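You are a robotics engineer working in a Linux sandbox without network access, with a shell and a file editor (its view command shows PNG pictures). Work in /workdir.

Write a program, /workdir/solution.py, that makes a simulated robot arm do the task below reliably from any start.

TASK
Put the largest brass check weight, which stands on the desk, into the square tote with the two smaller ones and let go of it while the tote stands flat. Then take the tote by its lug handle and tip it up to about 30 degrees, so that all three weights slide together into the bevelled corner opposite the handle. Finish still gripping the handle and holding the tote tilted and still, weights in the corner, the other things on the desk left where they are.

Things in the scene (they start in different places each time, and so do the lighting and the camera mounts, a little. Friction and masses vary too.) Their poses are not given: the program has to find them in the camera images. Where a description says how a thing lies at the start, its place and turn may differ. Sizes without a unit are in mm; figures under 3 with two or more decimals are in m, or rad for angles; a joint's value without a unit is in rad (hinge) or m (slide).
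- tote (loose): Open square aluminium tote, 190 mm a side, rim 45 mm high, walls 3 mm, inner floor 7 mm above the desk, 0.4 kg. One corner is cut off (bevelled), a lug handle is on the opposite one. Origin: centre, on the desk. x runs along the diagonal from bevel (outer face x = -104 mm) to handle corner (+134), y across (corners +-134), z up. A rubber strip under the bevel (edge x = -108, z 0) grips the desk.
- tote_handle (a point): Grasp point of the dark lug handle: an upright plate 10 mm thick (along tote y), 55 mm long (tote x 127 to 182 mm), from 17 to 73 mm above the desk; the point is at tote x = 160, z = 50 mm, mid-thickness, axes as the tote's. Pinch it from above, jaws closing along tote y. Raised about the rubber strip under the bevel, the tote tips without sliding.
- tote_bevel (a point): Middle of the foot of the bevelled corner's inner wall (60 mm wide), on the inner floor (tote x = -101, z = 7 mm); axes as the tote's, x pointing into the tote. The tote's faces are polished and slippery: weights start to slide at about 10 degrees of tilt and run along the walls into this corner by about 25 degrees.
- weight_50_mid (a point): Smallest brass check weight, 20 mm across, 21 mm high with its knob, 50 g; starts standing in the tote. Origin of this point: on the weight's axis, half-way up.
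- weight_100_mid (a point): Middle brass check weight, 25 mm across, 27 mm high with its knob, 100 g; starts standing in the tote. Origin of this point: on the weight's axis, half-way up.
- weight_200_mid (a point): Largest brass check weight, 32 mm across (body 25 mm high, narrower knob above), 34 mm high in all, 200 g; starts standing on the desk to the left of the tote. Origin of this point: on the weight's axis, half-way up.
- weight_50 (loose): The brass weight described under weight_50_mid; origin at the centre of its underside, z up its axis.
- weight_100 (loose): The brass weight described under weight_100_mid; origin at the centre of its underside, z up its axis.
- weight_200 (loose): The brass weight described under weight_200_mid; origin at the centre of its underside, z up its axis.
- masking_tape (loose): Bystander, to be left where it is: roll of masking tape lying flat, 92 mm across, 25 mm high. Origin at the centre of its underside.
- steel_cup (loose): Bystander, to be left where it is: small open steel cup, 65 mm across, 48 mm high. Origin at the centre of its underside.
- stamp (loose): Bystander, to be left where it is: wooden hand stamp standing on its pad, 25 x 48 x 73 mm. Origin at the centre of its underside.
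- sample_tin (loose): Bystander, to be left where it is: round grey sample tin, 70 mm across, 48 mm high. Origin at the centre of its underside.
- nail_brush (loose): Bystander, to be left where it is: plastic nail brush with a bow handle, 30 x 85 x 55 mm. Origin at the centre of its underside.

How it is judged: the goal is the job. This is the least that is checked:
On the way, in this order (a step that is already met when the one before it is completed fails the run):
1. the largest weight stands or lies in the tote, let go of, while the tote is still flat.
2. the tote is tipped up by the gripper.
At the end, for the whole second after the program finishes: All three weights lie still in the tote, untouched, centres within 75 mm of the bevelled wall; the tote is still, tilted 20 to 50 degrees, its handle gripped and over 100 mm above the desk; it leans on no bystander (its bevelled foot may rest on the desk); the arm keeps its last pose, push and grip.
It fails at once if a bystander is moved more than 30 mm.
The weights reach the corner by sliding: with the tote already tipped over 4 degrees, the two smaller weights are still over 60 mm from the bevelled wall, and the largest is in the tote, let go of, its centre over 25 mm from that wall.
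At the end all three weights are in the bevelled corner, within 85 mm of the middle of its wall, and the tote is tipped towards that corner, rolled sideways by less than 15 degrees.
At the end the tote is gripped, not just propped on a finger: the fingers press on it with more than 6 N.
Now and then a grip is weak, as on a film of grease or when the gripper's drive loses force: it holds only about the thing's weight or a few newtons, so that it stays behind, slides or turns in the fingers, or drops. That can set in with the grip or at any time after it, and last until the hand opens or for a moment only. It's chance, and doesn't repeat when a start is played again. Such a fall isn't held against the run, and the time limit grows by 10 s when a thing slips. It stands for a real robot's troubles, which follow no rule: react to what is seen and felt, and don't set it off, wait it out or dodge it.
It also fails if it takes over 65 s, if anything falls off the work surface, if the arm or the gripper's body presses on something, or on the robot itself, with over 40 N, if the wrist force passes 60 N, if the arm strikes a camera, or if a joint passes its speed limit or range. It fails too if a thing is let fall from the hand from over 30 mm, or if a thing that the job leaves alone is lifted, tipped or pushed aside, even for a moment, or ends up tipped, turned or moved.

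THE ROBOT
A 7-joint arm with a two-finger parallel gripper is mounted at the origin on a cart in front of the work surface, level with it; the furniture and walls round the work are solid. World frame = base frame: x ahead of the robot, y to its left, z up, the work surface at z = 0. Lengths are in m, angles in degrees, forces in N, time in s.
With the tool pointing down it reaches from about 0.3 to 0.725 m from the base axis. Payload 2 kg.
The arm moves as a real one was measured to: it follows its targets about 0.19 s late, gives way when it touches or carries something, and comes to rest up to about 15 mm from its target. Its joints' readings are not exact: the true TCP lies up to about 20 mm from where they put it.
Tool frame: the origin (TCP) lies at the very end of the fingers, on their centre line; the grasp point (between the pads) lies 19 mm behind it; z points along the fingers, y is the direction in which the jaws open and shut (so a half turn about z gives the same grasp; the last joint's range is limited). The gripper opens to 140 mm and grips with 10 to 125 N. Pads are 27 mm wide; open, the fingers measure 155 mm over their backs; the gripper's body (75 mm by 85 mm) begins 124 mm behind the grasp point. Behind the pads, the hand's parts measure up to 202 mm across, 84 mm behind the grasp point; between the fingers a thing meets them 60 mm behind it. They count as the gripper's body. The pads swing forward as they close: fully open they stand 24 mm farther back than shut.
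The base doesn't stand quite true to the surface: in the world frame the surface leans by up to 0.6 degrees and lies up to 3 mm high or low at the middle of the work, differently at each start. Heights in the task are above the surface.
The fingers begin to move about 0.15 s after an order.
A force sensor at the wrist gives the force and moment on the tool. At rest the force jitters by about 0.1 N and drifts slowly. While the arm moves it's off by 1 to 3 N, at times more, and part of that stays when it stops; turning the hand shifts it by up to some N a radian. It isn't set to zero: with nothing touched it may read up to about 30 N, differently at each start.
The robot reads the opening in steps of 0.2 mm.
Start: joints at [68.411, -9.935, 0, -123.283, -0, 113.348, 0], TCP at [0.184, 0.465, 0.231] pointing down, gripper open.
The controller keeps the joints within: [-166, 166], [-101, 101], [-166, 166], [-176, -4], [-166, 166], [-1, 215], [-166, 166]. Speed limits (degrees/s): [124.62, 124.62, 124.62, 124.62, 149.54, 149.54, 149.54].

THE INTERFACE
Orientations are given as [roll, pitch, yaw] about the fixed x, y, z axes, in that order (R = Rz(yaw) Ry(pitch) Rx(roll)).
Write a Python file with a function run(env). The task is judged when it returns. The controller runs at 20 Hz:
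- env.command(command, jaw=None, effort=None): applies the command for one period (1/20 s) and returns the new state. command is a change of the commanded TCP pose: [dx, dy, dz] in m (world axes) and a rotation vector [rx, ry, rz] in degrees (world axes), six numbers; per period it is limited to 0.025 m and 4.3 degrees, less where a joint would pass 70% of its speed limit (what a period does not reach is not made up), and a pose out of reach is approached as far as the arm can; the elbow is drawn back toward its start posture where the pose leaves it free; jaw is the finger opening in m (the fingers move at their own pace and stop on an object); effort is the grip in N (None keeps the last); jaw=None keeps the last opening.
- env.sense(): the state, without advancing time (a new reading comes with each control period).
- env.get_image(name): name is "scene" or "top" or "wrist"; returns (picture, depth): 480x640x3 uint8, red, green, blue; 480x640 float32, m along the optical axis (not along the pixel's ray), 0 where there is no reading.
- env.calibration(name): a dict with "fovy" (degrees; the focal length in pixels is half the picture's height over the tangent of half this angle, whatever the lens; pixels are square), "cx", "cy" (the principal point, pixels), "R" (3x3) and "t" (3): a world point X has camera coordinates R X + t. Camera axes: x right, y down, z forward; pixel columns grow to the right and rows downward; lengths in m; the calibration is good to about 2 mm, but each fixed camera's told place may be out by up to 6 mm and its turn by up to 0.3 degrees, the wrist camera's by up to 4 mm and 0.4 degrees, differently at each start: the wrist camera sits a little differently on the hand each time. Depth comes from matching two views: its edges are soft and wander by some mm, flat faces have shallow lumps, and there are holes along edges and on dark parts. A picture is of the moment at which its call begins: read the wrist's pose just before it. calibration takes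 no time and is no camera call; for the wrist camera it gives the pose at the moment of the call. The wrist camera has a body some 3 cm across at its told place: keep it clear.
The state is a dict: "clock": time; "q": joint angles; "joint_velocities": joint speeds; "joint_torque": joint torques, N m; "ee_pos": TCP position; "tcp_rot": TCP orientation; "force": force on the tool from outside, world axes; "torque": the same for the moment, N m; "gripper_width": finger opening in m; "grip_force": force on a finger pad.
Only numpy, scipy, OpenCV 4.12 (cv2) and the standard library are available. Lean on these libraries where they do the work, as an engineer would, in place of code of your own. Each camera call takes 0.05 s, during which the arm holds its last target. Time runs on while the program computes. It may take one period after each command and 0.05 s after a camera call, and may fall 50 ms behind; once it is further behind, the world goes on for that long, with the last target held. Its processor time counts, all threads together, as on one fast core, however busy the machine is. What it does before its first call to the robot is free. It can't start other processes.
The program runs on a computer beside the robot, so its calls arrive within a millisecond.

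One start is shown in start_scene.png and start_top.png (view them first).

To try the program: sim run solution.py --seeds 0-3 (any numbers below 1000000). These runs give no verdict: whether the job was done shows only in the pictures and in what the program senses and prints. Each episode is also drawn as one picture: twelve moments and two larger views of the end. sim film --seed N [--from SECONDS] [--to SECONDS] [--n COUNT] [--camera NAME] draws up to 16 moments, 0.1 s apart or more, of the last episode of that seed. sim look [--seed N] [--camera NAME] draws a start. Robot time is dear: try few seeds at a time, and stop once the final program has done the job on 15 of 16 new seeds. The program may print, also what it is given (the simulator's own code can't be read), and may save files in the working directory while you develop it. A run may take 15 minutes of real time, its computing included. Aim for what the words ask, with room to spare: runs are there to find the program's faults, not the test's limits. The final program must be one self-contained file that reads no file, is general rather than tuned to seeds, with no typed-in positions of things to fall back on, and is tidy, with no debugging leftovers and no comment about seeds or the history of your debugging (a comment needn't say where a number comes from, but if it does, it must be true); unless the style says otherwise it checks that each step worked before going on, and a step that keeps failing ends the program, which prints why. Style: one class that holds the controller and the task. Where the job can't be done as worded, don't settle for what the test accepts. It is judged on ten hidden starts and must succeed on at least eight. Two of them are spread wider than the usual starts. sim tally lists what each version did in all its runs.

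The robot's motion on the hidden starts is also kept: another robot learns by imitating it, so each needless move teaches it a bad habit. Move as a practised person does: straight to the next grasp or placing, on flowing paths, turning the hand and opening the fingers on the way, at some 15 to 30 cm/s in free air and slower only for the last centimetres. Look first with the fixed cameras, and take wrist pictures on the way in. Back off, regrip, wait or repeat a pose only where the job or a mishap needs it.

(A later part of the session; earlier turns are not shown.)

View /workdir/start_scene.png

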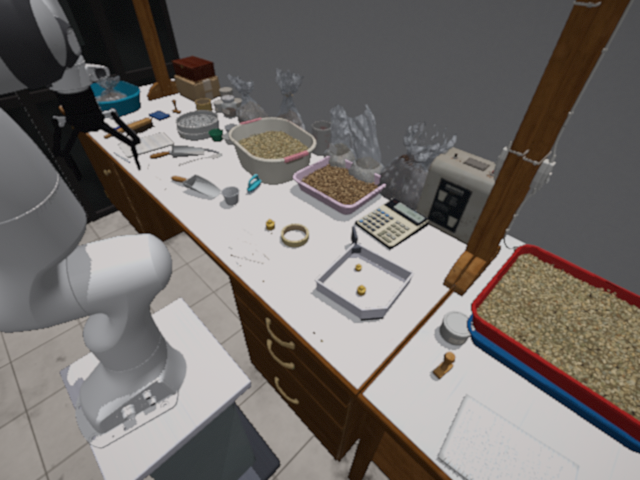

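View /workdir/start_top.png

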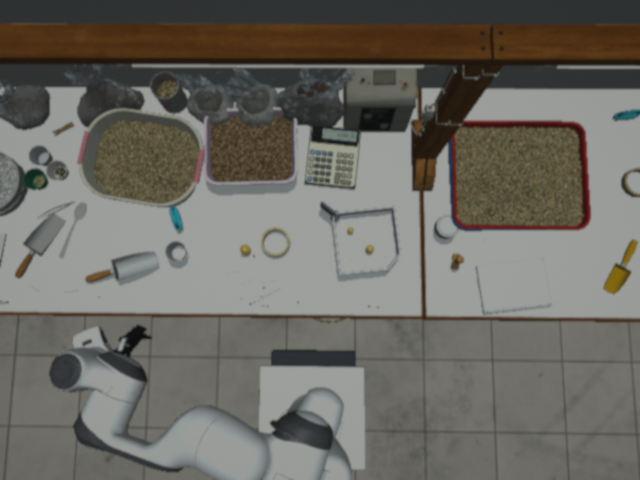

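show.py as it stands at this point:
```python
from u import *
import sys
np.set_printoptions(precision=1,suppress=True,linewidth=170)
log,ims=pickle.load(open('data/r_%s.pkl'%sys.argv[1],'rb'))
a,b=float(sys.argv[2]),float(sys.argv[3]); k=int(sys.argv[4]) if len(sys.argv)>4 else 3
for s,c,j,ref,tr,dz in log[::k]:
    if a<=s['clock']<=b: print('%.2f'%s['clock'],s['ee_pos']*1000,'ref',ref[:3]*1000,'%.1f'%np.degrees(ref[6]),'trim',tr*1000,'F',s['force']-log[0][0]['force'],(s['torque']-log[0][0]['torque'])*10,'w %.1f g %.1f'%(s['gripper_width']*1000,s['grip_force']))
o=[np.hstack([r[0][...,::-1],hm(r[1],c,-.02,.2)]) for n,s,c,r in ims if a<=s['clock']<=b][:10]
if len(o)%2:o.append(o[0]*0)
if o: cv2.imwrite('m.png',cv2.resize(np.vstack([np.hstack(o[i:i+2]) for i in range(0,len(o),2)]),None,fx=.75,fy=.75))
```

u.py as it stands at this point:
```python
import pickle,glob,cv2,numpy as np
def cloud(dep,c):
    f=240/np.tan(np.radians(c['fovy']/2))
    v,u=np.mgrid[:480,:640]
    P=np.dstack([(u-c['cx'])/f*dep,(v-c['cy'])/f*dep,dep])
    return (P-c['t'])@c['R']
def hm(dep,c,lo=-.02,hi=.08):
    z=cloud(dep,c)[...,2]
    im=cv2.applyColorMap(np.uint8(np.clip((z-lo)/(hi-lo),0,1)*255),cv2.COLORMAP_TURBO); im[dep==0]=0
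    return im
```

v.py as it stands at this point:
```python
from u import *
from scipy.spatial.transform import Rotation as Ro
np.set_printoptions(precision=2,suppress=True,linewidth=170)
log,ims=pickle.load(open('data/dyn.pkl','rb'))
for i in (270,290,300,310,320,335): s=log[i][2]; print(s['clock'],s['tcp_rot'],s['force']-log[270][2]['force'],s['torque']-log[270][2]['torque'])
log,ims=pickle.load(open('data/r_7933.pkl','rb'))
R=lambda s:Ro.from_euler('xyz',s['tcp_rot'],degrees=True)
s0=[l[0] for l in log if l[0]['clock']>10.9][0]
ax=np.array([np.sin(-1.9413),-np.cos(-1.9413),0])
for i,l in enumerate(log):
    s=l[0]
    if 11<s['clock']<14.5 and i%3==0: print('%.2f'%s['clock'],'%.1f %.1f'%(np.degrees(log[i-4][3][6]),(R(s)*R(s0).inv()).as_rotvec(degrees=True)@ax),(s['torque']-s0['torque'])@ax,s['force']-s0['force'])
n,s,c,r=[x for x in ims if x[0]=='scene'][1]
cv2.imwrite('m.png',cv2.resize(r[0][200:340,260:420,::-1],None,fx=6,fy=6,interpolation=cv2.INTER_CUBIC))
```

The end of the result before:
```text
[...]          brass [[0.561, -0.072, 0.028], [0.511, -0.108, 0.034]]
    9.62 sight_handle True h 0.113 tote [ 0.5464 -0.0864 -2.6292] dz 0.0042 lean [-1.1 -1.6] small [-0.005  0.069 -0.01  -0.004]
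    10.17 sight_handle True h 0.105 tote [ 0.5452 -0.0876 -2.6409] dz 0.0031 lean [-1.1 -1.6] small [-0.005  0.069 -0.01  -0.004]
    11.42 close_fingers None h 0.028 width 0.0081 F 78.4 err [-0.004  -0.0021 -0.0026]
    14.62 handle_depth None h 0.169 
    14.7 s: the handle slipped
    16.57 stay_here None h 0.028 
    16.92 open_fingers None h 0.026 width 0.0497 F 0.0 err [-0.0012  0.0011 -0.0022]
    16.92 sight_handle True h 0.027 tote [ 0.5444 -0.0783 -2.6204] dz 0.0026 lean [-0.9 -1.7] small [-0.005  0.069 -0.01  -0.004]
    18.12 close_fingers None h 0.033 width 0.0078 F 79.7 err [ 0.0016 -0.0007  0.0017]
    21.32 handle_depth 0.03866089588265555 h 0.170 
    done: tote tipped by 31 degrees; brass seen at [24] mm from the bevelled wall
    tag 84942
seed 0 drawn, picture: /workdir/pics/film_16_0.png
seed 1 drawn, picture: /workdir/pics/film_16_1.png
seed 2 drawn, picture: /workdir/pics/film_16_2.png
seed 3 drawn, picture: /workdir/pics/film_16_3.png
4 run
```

View /workdir/pics/film_16_1.png

```bash
cd /workdir; python3 show.py 36050 7 15.5 2; cat > v.py <<'E'
from u import *
from scipy.spatial.transform import Rotation as Ro
rows=[]
for tag,t in(('84942',15),('36050',16),('16025',15),('64054',15)):
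    log,ims=pickle.load(open('data/r_%s.pkl'%tag,'rb'))
    ims=[x for x in ims if x[1]['clock']<t]
    n,s,c,(im,dep)=ims[-1]
    T=(cloud(dep,c)-s['ee_pos'])@Ro.from_euler('xyz',s['tcp_rot'],degrees=True).as_matrix()
    pic=np.zeros((400,400,3),'u1')
    for p in T[(dep>0)&(dep<.3)&(abs(T[...,1])<.004)]: cv2.circle(pic,(int(240+p[0]*4000),int(340+p[2]*4000)),0,(255,255,255))
    cv2.rectangle(pic,(240-54,340-260),(240+54,340),(0,0,255))
    rs=lambda a:cv2.resize(a,(400,400))
    rows.append(np.hstack([rs(np.uint8((im[190:390,250:450,::-1]/255)**.5*255)),rs(hm(dep,c,.1,.25)[190:390,250:450]),pic,rs(ims[-2][3][0][190:350,270:430,::-1])]))
cv2.imwrite('m.png',np.vstack(rows))
E
python3 v.py
```

View /workdir/m.png

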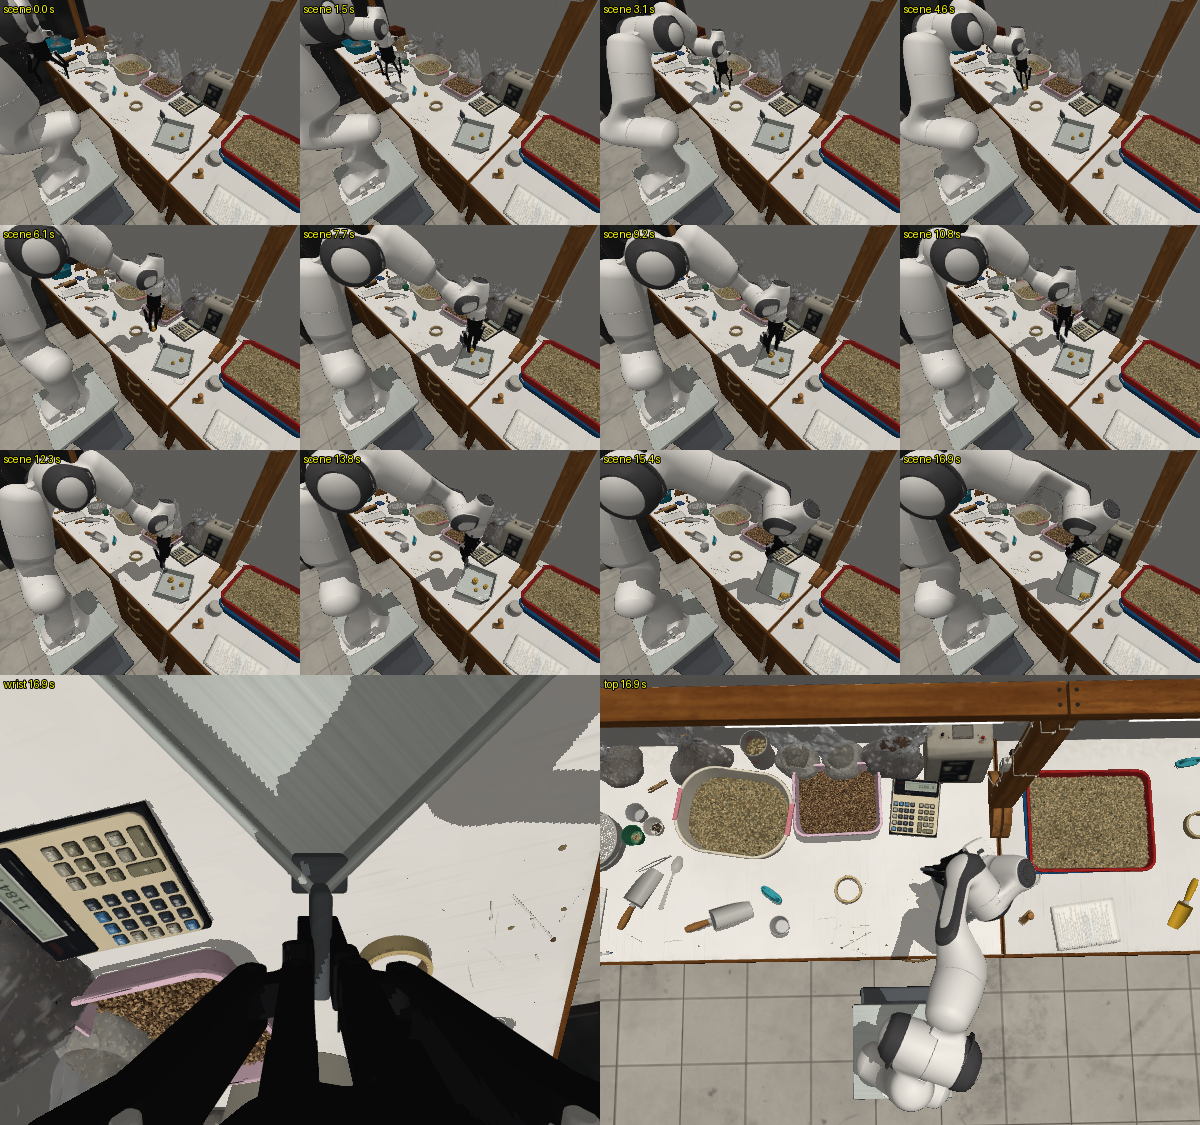

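```text
7.02 [ 545.3 -148.2  115.8] ref [ 551.  -154.4  104.2] 0.0 trim [4.2 2.1 6.6] F [ 0.6 -0.3 -1.4] [-1.1  0.6  0.1] w 28.9 g 39.8
7.12 [ 545.  -151.5  112.7] ref [ 548.1 -154.4   96. ] 0.0 trim [6.3 2.  6. ] F [-0.6  0.5 -1.1] [-1.1  0.8  0.3] w 28.9 g 39.8
7.22 [ 545.3 -152.4  107.2] ref [ 546.9 -154.3   86. ] 0.0 trim [7.7 1.6 5.5] F [ 0.3  0.4 -1.6] [-0.5  0.7  0.2] w 28.9 g 39.8
7.32 [ 546.7 -152.4   99.3] ref [ 546.9 -154.3   74.7] 0.0 trim [8.4 1.3 4.9] F [-0.1 -0.2 -1.1] [-0.   0.7  0.2] w 28.9 g 39.8
7.47 [ 548.7 -152.9   83.8] ref [ 546.8 -154.4   62.8] 0.0 trim [8.4 1.  4.2] F [ 0.8 -0.  -1.4] [0.1 0.4 0.1] w 28.9 g 39.8
7.57 [ 549.2 -153.7   73.6] ref [ 546.4 -154.5   50.8] 0.0 trim [8.1 0.9 3.5] F [ 0.   0.1 -1.9] [0.1 0.  0.1] w 28.9 g 39.8
7.67 [ 549.3 -154.4   62.6] ref [ 546.  -154.6   39.8] 0.0 trim [7.7 0.8 3.2] F [ 0.5 -0.8 -1.8] [0.  0.  0.1] w 28.9 g 39.8
7.77 [ 548.6 -154.8   50.8] ref [ 545.8 -154.6   30.5] 0.0 trim [7.4 0.8 3.1] F [ 0.5 -0.3 -1.1] [-0.   0.2  0.2] w 28.9 g 39.8
7.87 [ 547.6 -155.1   39.4] ref [ 545.8 -154.6   23.5] 0.0 trim [7.  0.9 2.9] F [ 0.   0.3 -2.4] [-0.4  0.2  0.2] w 27.3 g 46.0
7.97 [ 546.8 -155.3   29.5] ref [ 545.8 -154.6   19.1] 0.0 trim [6.8 0.9 2.9] F [ 1.1  0.4 -2.1] [ 0.   0.3 -0. ] w 27.3 g 46.0
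8.07 [ 546.4 -155.3   22.1] ref [ 545.8 -154.6   17.7] 0.0 trim [6.6 1.1 2.9] F [-0.4  1.4 -2.4] [0.1 0.3 0.2] w 27.3 g 46.0
8.17 [ 548.  -155.7   21.2] ref [ 545.8 -154.6   17.7] 0.0 trim [6.4 1.3 3. ] F [ 0.9  0.3 -1.4] [-0.4 -0.5  0. ] w 27.3 g 46.0
8.27 [ 548.4 -155.7   21. ] ref [ 545.8 -154.6   17.7] 0.0 trim [5.8 1.5 2.3] F [-0.3  0.5  2. ] [-0.1  2.8  0.2] w 27.3 g 46.4
8.37 [ 548.8 -155.7   20.9] ref [ 545.8 -154.6   17.7] 0.0 trim [5.1 1.9 1.3] F [-0.9  0.2  4.5] [-0.3  4.1  0.2] w 27.3 g 46.5
8.47 [ 549.2 -155.7   21. ] ref [ 548.8 -155.7   20.9] 0.0 trim [5.1 1.9 1.3] F [-0.6  0.1  4.2] [-1.1  4.3  0.2] w 27.3 g 46.6
8.57 [ 549.1 -155.6   20.8] ref [ 548.8 -155.7   20.9] 0.0 trim [5.  1.9 1.3] F [ 0.1  0.1 -0.2] [-0.6  0.2  0.2] w 37.4 g 0.0
8.72 [ 549.3 -154.7   20.6] ref [ 548.8 -155.7   21.8] 0.0 trim [4.9 1.8 1.4] F [ 0.   0.4 -0.2] [-0.2  0.6  0.1] w 50.0 g 0.0
8.82 [ 549.4 -154.2   20.5] ref [ 548.8 -155.7   28.5] 0.0 trim [4.7 1.5 1.5] F [0.1 0.1 0.3] [-0.2  0.6  0.2] w 50.0 g 0.0
8.92 [ 549.8 -154.    20.8] ref [ 548.8 -155.7   40.9] 0.0 trim [4.6 1.2 1.6] F [-0.6  0.6 -0.6] [-0.2  0.9  0.4] w 50.0 g 0.0
9.02 [ 552.4 -154.4   24.3] ref [ 548.8 -155.7   57.3] 0.0 trim [4.4 1.  2. ] F [ 0.3 -0.3 -1.7] [-0.5  0.6  0.1] w 50.0 g 0.0
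9.12 [ 555.2 -154.4   33.6] ref [ 548.8 -155.7   75.2] 0.0 trim [3.9 0.8 2.7] F [-0.  -0.  -0.8] [-0.5  0.8  0.2] w 50.0 g 0.0
9.22 [ 557.1 -153.8   49. ] ref [ 549.2 -154.3   92.2] 0.0 trim [3.1 0.6 3.8] F [ 0.7  0.4 -0.1] [-0.4  0.9  0.1] w 50.0 g 0.0
9.32 [ 558.5 -153.    68.6] ref [ 552.1 -144.4  105.8] 0.0 trim [2.1 0.4 4.9] F [ 0.5 -0.  -0.4] [-1.   0.8  0.2] w 50.0 g 0.0
9.42 [ 559.4 -149.6   88.7] ref [ 557.  -127.   114.1] 0.0 trim [0.9 0.  5.8] F [-0.1 -0.4  0.1] [-2.   1.2  0.1] w 50.0 g 0.0
9.52 [ 561.  -140.   105.3] ref [ 563.3 -105.1  116. ] 0.0 trim [-0.1 -0.4  6.3] F [-0.4 -0.8  1.2] [-2.1  1.2  0.2] w 50.0 g 0.0
9.62 [ 564.  -123.4  115.8] ref [569.7 -82.8 116. ] 0.0 trim [-0.9 -0.6  6.3] F [-0.6 -0.8  1.8] [-1.8  1.3  0.2] w 50.0 g 0.0
9.72 [ 568.2 -100.9  119.6] ref [575.  -64.2 116. ] 0.0 trim [-1.5 -0.8  6.2] F [ 0.5 -0.4  1.1] [-1.   0.8  0.1] w 50.0 g 0.0
9.82 [571.6 -76.7 119.9] ref [578.3 -52.6 116. ] 0.0 trim [-1.9 -1.   5.8] F [1.6 0.8 1. ] [0.3 0.7 0.1] w 50.0 g 0.0
9.97 [574.8 -49.8 119.7] ref [579.4 -49.8 115.7] 0.0 trim [-1.8 -1.8  5.2] F [ 0.2  2.  -0.9] [1.7 0.5 0.1] w 50.0 g 0.0
10.07 [575.7 -43.8 119.3] ref [580.1 -49.7 112.8] 0.0 trim [-1.2 -3.3  4.4] F [0.9 1.7 0.1] [1.1 0.6 0.1] w 50.0 g 0.0
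10.17 [576.3 -44.6 118. ] ref [581.  -49.7 107.2] 0.0 trim [-0.4 -4.9  3.7] F [0.5 0.5 1.2] [-0.4  0.7  0.1] w 50.0 g 0.0
10.27 [576.4 -46.4 114.7] ref [581.7 -49.7  99.3] 0.0 trim [ 0.2 -5.8  3.2] F [ 0.9 -0.1  0.8] [-0.5  0.5  0.1] w 50.0 g 0.0
10.37 [575.3 -48.  109.1] ref [582.  -49.6  89.8] 0.0 trim [ 0.9 -6.3  2.7] F [ 0.7 -0.1  0.7] [-0.5  0.1  0.1] w 50.0 g 0.0
10.52 [574.  -49.2  97. ] ref [582.1 -49.5  79.2] 0.0 trim [ 2.  -6.5  2.3] F [ 0.7 -0.5 -0.3] [-0.5  0.4  0.2] w 50.0 g 0.0
10.62 [574.9 -49.6  88.9] ref [582.4 -49.3  68.4] 0.0 trim [ 3.4 -6.6  1.7] F [ 1.2  0.2 -0.3] [-0.6  0.2  0.1] w 50.0 g 0.0
10.72 [577.2 -50.   80. ] ref [582.7 -49.   58.2] 0.0 trim [ 4.4 -6.6  1.4] F [ 0.1 -0.2  0.6] [-0.4  0.1  0.1] w 50.0 g 0.0
10.82 [579.6 -50.4  69.9] ref [582.8 -48.9  49.4] 0.0 trim [ 5.  -6.5  1.1] F [-0.1  1.1 -0.1] [-0.3  0.   0.1] w 50.0 g 0.0
10.92 [581.7 -50.7  59.5] ref [582.8 -48.9  42.6] 0.0 trim [ 5.4 -6.3  0.7] F [0.8 0.7 0. ] [-0.3  0.   0.1] w 50.0 g 0.0
11.02 [583.2 -51.   50. ] ref [582.8 -48.9  38.3] 0.0 trim [ 5.5 -5.9  0.4] F [ 0.4  0.2 -0.1] [-0.3  0.1  0.1] w 50.0 g 0.0
11.12 [584.3 -51.2  42.4] ref [582.8 -48.9  36.8] 0.0 trim [ 5.4 -5.5  0.2] F [ 0.6  0.1 -0.5] [-0.3  0.1  0.1] w 50.0 g 0.0
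11.22 [585.1 -51.4  37.6] ref [582.8 -48.9  36.8] 0.0 trim [ 5.  -4.9  0.1] F [ 0.5  0.3 -0.1] [-0.4  0.1  0.2] w 50.0 g 0.0
11.32 [585.6 -51.5  35.7] ref [582.8 -48.9  36.8] 0.0 trim [ 4.3 -4.3  0.3] F [ 0.6  0.4 -0.2] [-0.2  0.2  0.1] w 50.0 g 0.0
11.42 [586.1 -51.6  35.5] ref [582.8 -48.9  36.8] 0.0 trim [ 3.5 -3.5  0.6] F [ 0.6  0.1 -0.1] [-0.3  0.1  0.2] w 50.0 g 0.0
11.52 [586.6 -51.7  35.2] ref [582.8 -48.9  36.8] 0.0 trim [ 2.6 -2.7  1. ] F [ 0.7 -0.2  0.3] [-0.3  0.3  0.1] w 50.0 g 0.0
11.62 [586.6 -51.6  34.6] ref [582.8 -48.9  36.8] 0.0 trim [ 1.5 -1.9  1.5] F [ 0.2  0.1 -0.1] [-0.2  0.2  0.1] w 50.0 g 0.0
11.72 [586.3 -51.2  33.9] ref [582.8 -48.9  36.8] 0.0 trim [ 0.5 -1.2  2.2] F [ 0.5 -0.4 -0. ] [-0.4  0.3  0. ] w 50.0 g 0.0
11.82 [585.9 -50.5  33.3] ref [582.8 -48.9  36.8] 0.0 trim [-0.5 -0.6  3.1] F [ 0.4  0.  -0.3] [-0.1  0.3  0.1] w 50.0 g 0.0
11.92 [585.4 -49.8  33.1] ref [582.8 -48.9  36.8] 0.0 trim [-0.5 -0.6  3.1] F [ 0.2  0.2 -0.1] [-0.2  0.4  0.1] w 50.0 g 0.0
12.02 [584.9 -49.3  33.5] ref [582.8 -48.9  36.8] 0.0 trim [-0.5 -0.6  3.1] F [ 0.8 -0.2 -0.1] [-0.2  0.5  0.1] w 40.1 g 0.0
12.12 [584.6 -49.1  34. ] ref [582.8 -48.9  36.8] 0.0 trim [-0.5 -0.6  3.1] F [0.5 0.  0.1] [-0.2  0.5  0. ] w 15.2 g 0.0
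12.22 [584.  -48.9  34.3] ref [582.8 -48.9  36.8] 0.0 trim [-0.5 -0.6  3.1] F [ 0.5 -0.1  2.5] [-1.9  1.  -0.4] w 8.1 g 78.6
12.32 [584.  -49.   34.3] ref [584.  -49.   34.3] 0.0 trim [-1.7 -0.5  5.6] F [ 0.3  0.1 -0.1] [-0.3  0.8 -0.4] w 8.1 g 78.2
12.42 [584.  -49.   34.3] ref [584.  -49.   34.3] 0.3 trim [-1.7 -0.5  5.6] F [ 0.4 -0.1  0. ] [ 0.   0.5 -0.5] w 8.1 g 78.2
12.52 [584.  -49.   34.4] ref [584.  -49.   34.3] 0.7 trim [-1.7 -0.5  5.6] F [ 0.5  0.3 -0.7] [ 0.1 -0.  -0.2] w 8.1 g 78.1
12.62 [584.1 -49.   34.4] ref [584.  -49.   34.3] 1.4 trim [-1.7 -0.5  5.6] F [ 1.1  0.2 -1.9] [ 0.1 -1.  -0.4] w 8.1 g 77.9
12.72 [584.  -49.1  34.6] ref [584.  -49.   34.3] 2.2 trim [-1.7 -0.6  6. ] F [ 0.8  1.6 -2.6] [ 4.6 -1.3  0.3] w 8.1 g 77.8
12.82 [584.1 -49.3  35.9] ref [584.  -49.   34.3] 3.3 trim [-1.7 -0.6  6.7] F [ 1.3  1.3 -3.4] [ 2.8 -1.2  1.4] w 8.1 g 77.8
12.92 [584.7 -50.   39.1] ref [584.  -49.   34.3] 4.5 trim [-1.8 -0.7  7.8] F [ 1.2  1.6 -2.6] [2.5 0.5 0.6] w 8.1 g 77.9
13.02 [585.9 -51.5  44.5] ref [584.  -49.   34.3] 5.9 trim [-2.1 -0.7  9. ] F [-0.   0.9 -2.2] [ 2.   3.  -0.9] w 8.1 g 77.9
13.12 [586.9 -53.5  51.5] ref [584.  -49.   34.3] 7.5 trim [-2.6 -0.6 10.1] F [ 0.2  2.4 -1.9] [ 2.1  4.1 -1.7] w 8.1 g 77.9
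13.22 [586.5 -55.3  59.4] ref [584.  -49.   34.3] 9.1 trim [-3.4 -0.3 10.9] F [ 1.1  1.1 -1.6] [ 1.6  3.9 -1.3] w 8.1 g 77.9
13.32 [585.3 -57.3  67.8] ref [584.  -49.   34.3] 10.9 trim [-4.1  0.2 11.5] F [ 0.8  2.1 -2.9] [ 1.5  3.5 -1.1] w 8.1 g 77.9
13.42 [583.6 -59.4  76.2] ref [584.  -49.   34.3] 12.7 trim [-4.7  0.7 11.9] F [-0.2  0.7 -3.5] [ 0.7  3.5 -0.8] w 8.1 g 77.8
13.52 [581.8 -61.7  84.5] ref [584.  -49.   34.3] 14.6 trim [-5.1  1.2 12.1] F [ 0.2  0.8 -3.6] [-0.7  3.3 -0.9] w 8.1 g 77.8
13.62 [579.9 -64.2  92.7] ref [584.  -49.   34.3] 16.4 trim [-5.2  1.7 12.2] F [-0.3  0.2 -3.8] [-2.5  3.2 -0.7] w 8.1 g 77.8
13.72 [577.6 -66.9 100.7] ref [584.  -49.   34.3] 18.3 trim [-5.1  2.3 12.4] F [-0.4 -0.1 -4.1] [-4.2  3.3 -0.3] w 8.1 g 77.9
13.82 [575.2 -69.8 108.6] ref [584.  -49.   34.3] 20.1 trim [-4.7  2.8 12.6] F [ 1.1 -1.1 -4.2] [-6.1  3.2 -0.1] w 8.1 g 77.9
13.92 [572.7 -72.8 116.3] ref [584.  -49.   34.3] 21.9 trim [-4.1  3.2 12.9] F [-0.1 -0.6 -3.4] [-7.7  3.4  0.3] w 8.1 g 77.9
14.02 [570.5 -76.6 124. ] ref [584.  -49.   34.3] 23.5 trim [-3.2  3.7 13.2] F [ 0.2 -2.2 -3.5] [-7.9  4.   0.1] w 8.1 g 79.2
14.12 [568.8 -81.1 131.4] ref [584.  -49.   34.3] 25.1 trim [-2.1  4.2 13.5] F [ 0.2 -1.6 -4. ] [-9.8  4.6  0.3] w 8.1 g 80.0
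14.22 [567.5 -84.9 138.2] ref [584.  -49.   34.3] 26.5 trim [-0.9  4.9 13.8] F [-0.5 -2.4 -3.9] [-12.4   6.1   0.2] w 8.1 g 80.0
14.32 [566.4 -88.4 144. ] ref [584.  -49.   34.3] 27.7 trim [ 0.3  5.6 14.1] F [-1.1 -2.3 -4.4] [-14.5   7.5   0.1] w 8.1 g 80.0
14.42 [565.2 -91.7 149.3] ref [584.  -49.   34.3] 28.8 trim [ 1.5  6.3 14.5] F [-1.4 -2.9 -5.6] [-16.8   8.5  -0. ] w 8.1 g 80.0
14.52 [564.2 -94.7 154. ] ref [584.  -49.   34.3] 29.6 trim [ 2.7  7.  14.9] F [-1.6 -2.7 -5.6] [-17.8   8.8   0.1] w 8.1 g 80.0
14.62 [563.5 -96.7 158.5] ref [584.  -49.   34.3] 30.3 trim [ 4.   7.7 15.4] F [-1.1 -2.7 -6.1] [-17.8   8.7   0.1] w 8.1 g 79.9
14.72 [563.3 -97.3 162.5] ref [584.  -49.   34.3] 30.7 trim [ 5.2  8.2 15.7] F [-1.  -3.1 -6.1] [-16.7   8.3   0.1] w 8.1 g 79.9
14.82 [563.4 -97.  165.8] ref [584.  -49.   34.3] 31.0 trim [ 6.2  8.3 15.8] F [-1.  -2.9 -6.7] [-15.8   8.1   0.1] w 8.1 g 79.9
14.92 [563.9 -96.7 167.8] ref [584.  -49.   34.3] 31.0 trim [ 7.2  8.1 15.9] F [-1.3 -2.  -6.5] [-15.7   8.6   0.3] w 8.1 g 79.9
15.02 [564.4 -96.9 168.5] ref [584.  -49.   34.3] 31.0 trim [ 7.9  7.7 15.8] F [-1.3 -3.2 -6.3] [-16.2   9.7   0. ] w 8.1 g 79.9
15.12 [564.9 -97.2 168.7] ref [584.  -49.   34.3] 31.0 trim [ 8.3  7.4 15.8] F [-1.8 -2.5 -6. ] [-15.7  10.5  -0.1] w 8.1 g 79.9
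15.22 [565.2 -97.4 168.8] ref [584.  -49.   34.3] 31.0 trim [ 8.3  7.4 15.8] F [-1.9 -2.3 -6.1] [-15.5  11.4  -0.1] w 8.1 g 79.9
15.32 [565.3 -97.5 168.9] ref [584.  -49.   34.3] 31.0 trim [ 8.3  7.4 15.8] F [-1.6 -2.2 -6.2] [-15.9  11.8  -0.1] w 8.1 g 79.9
```

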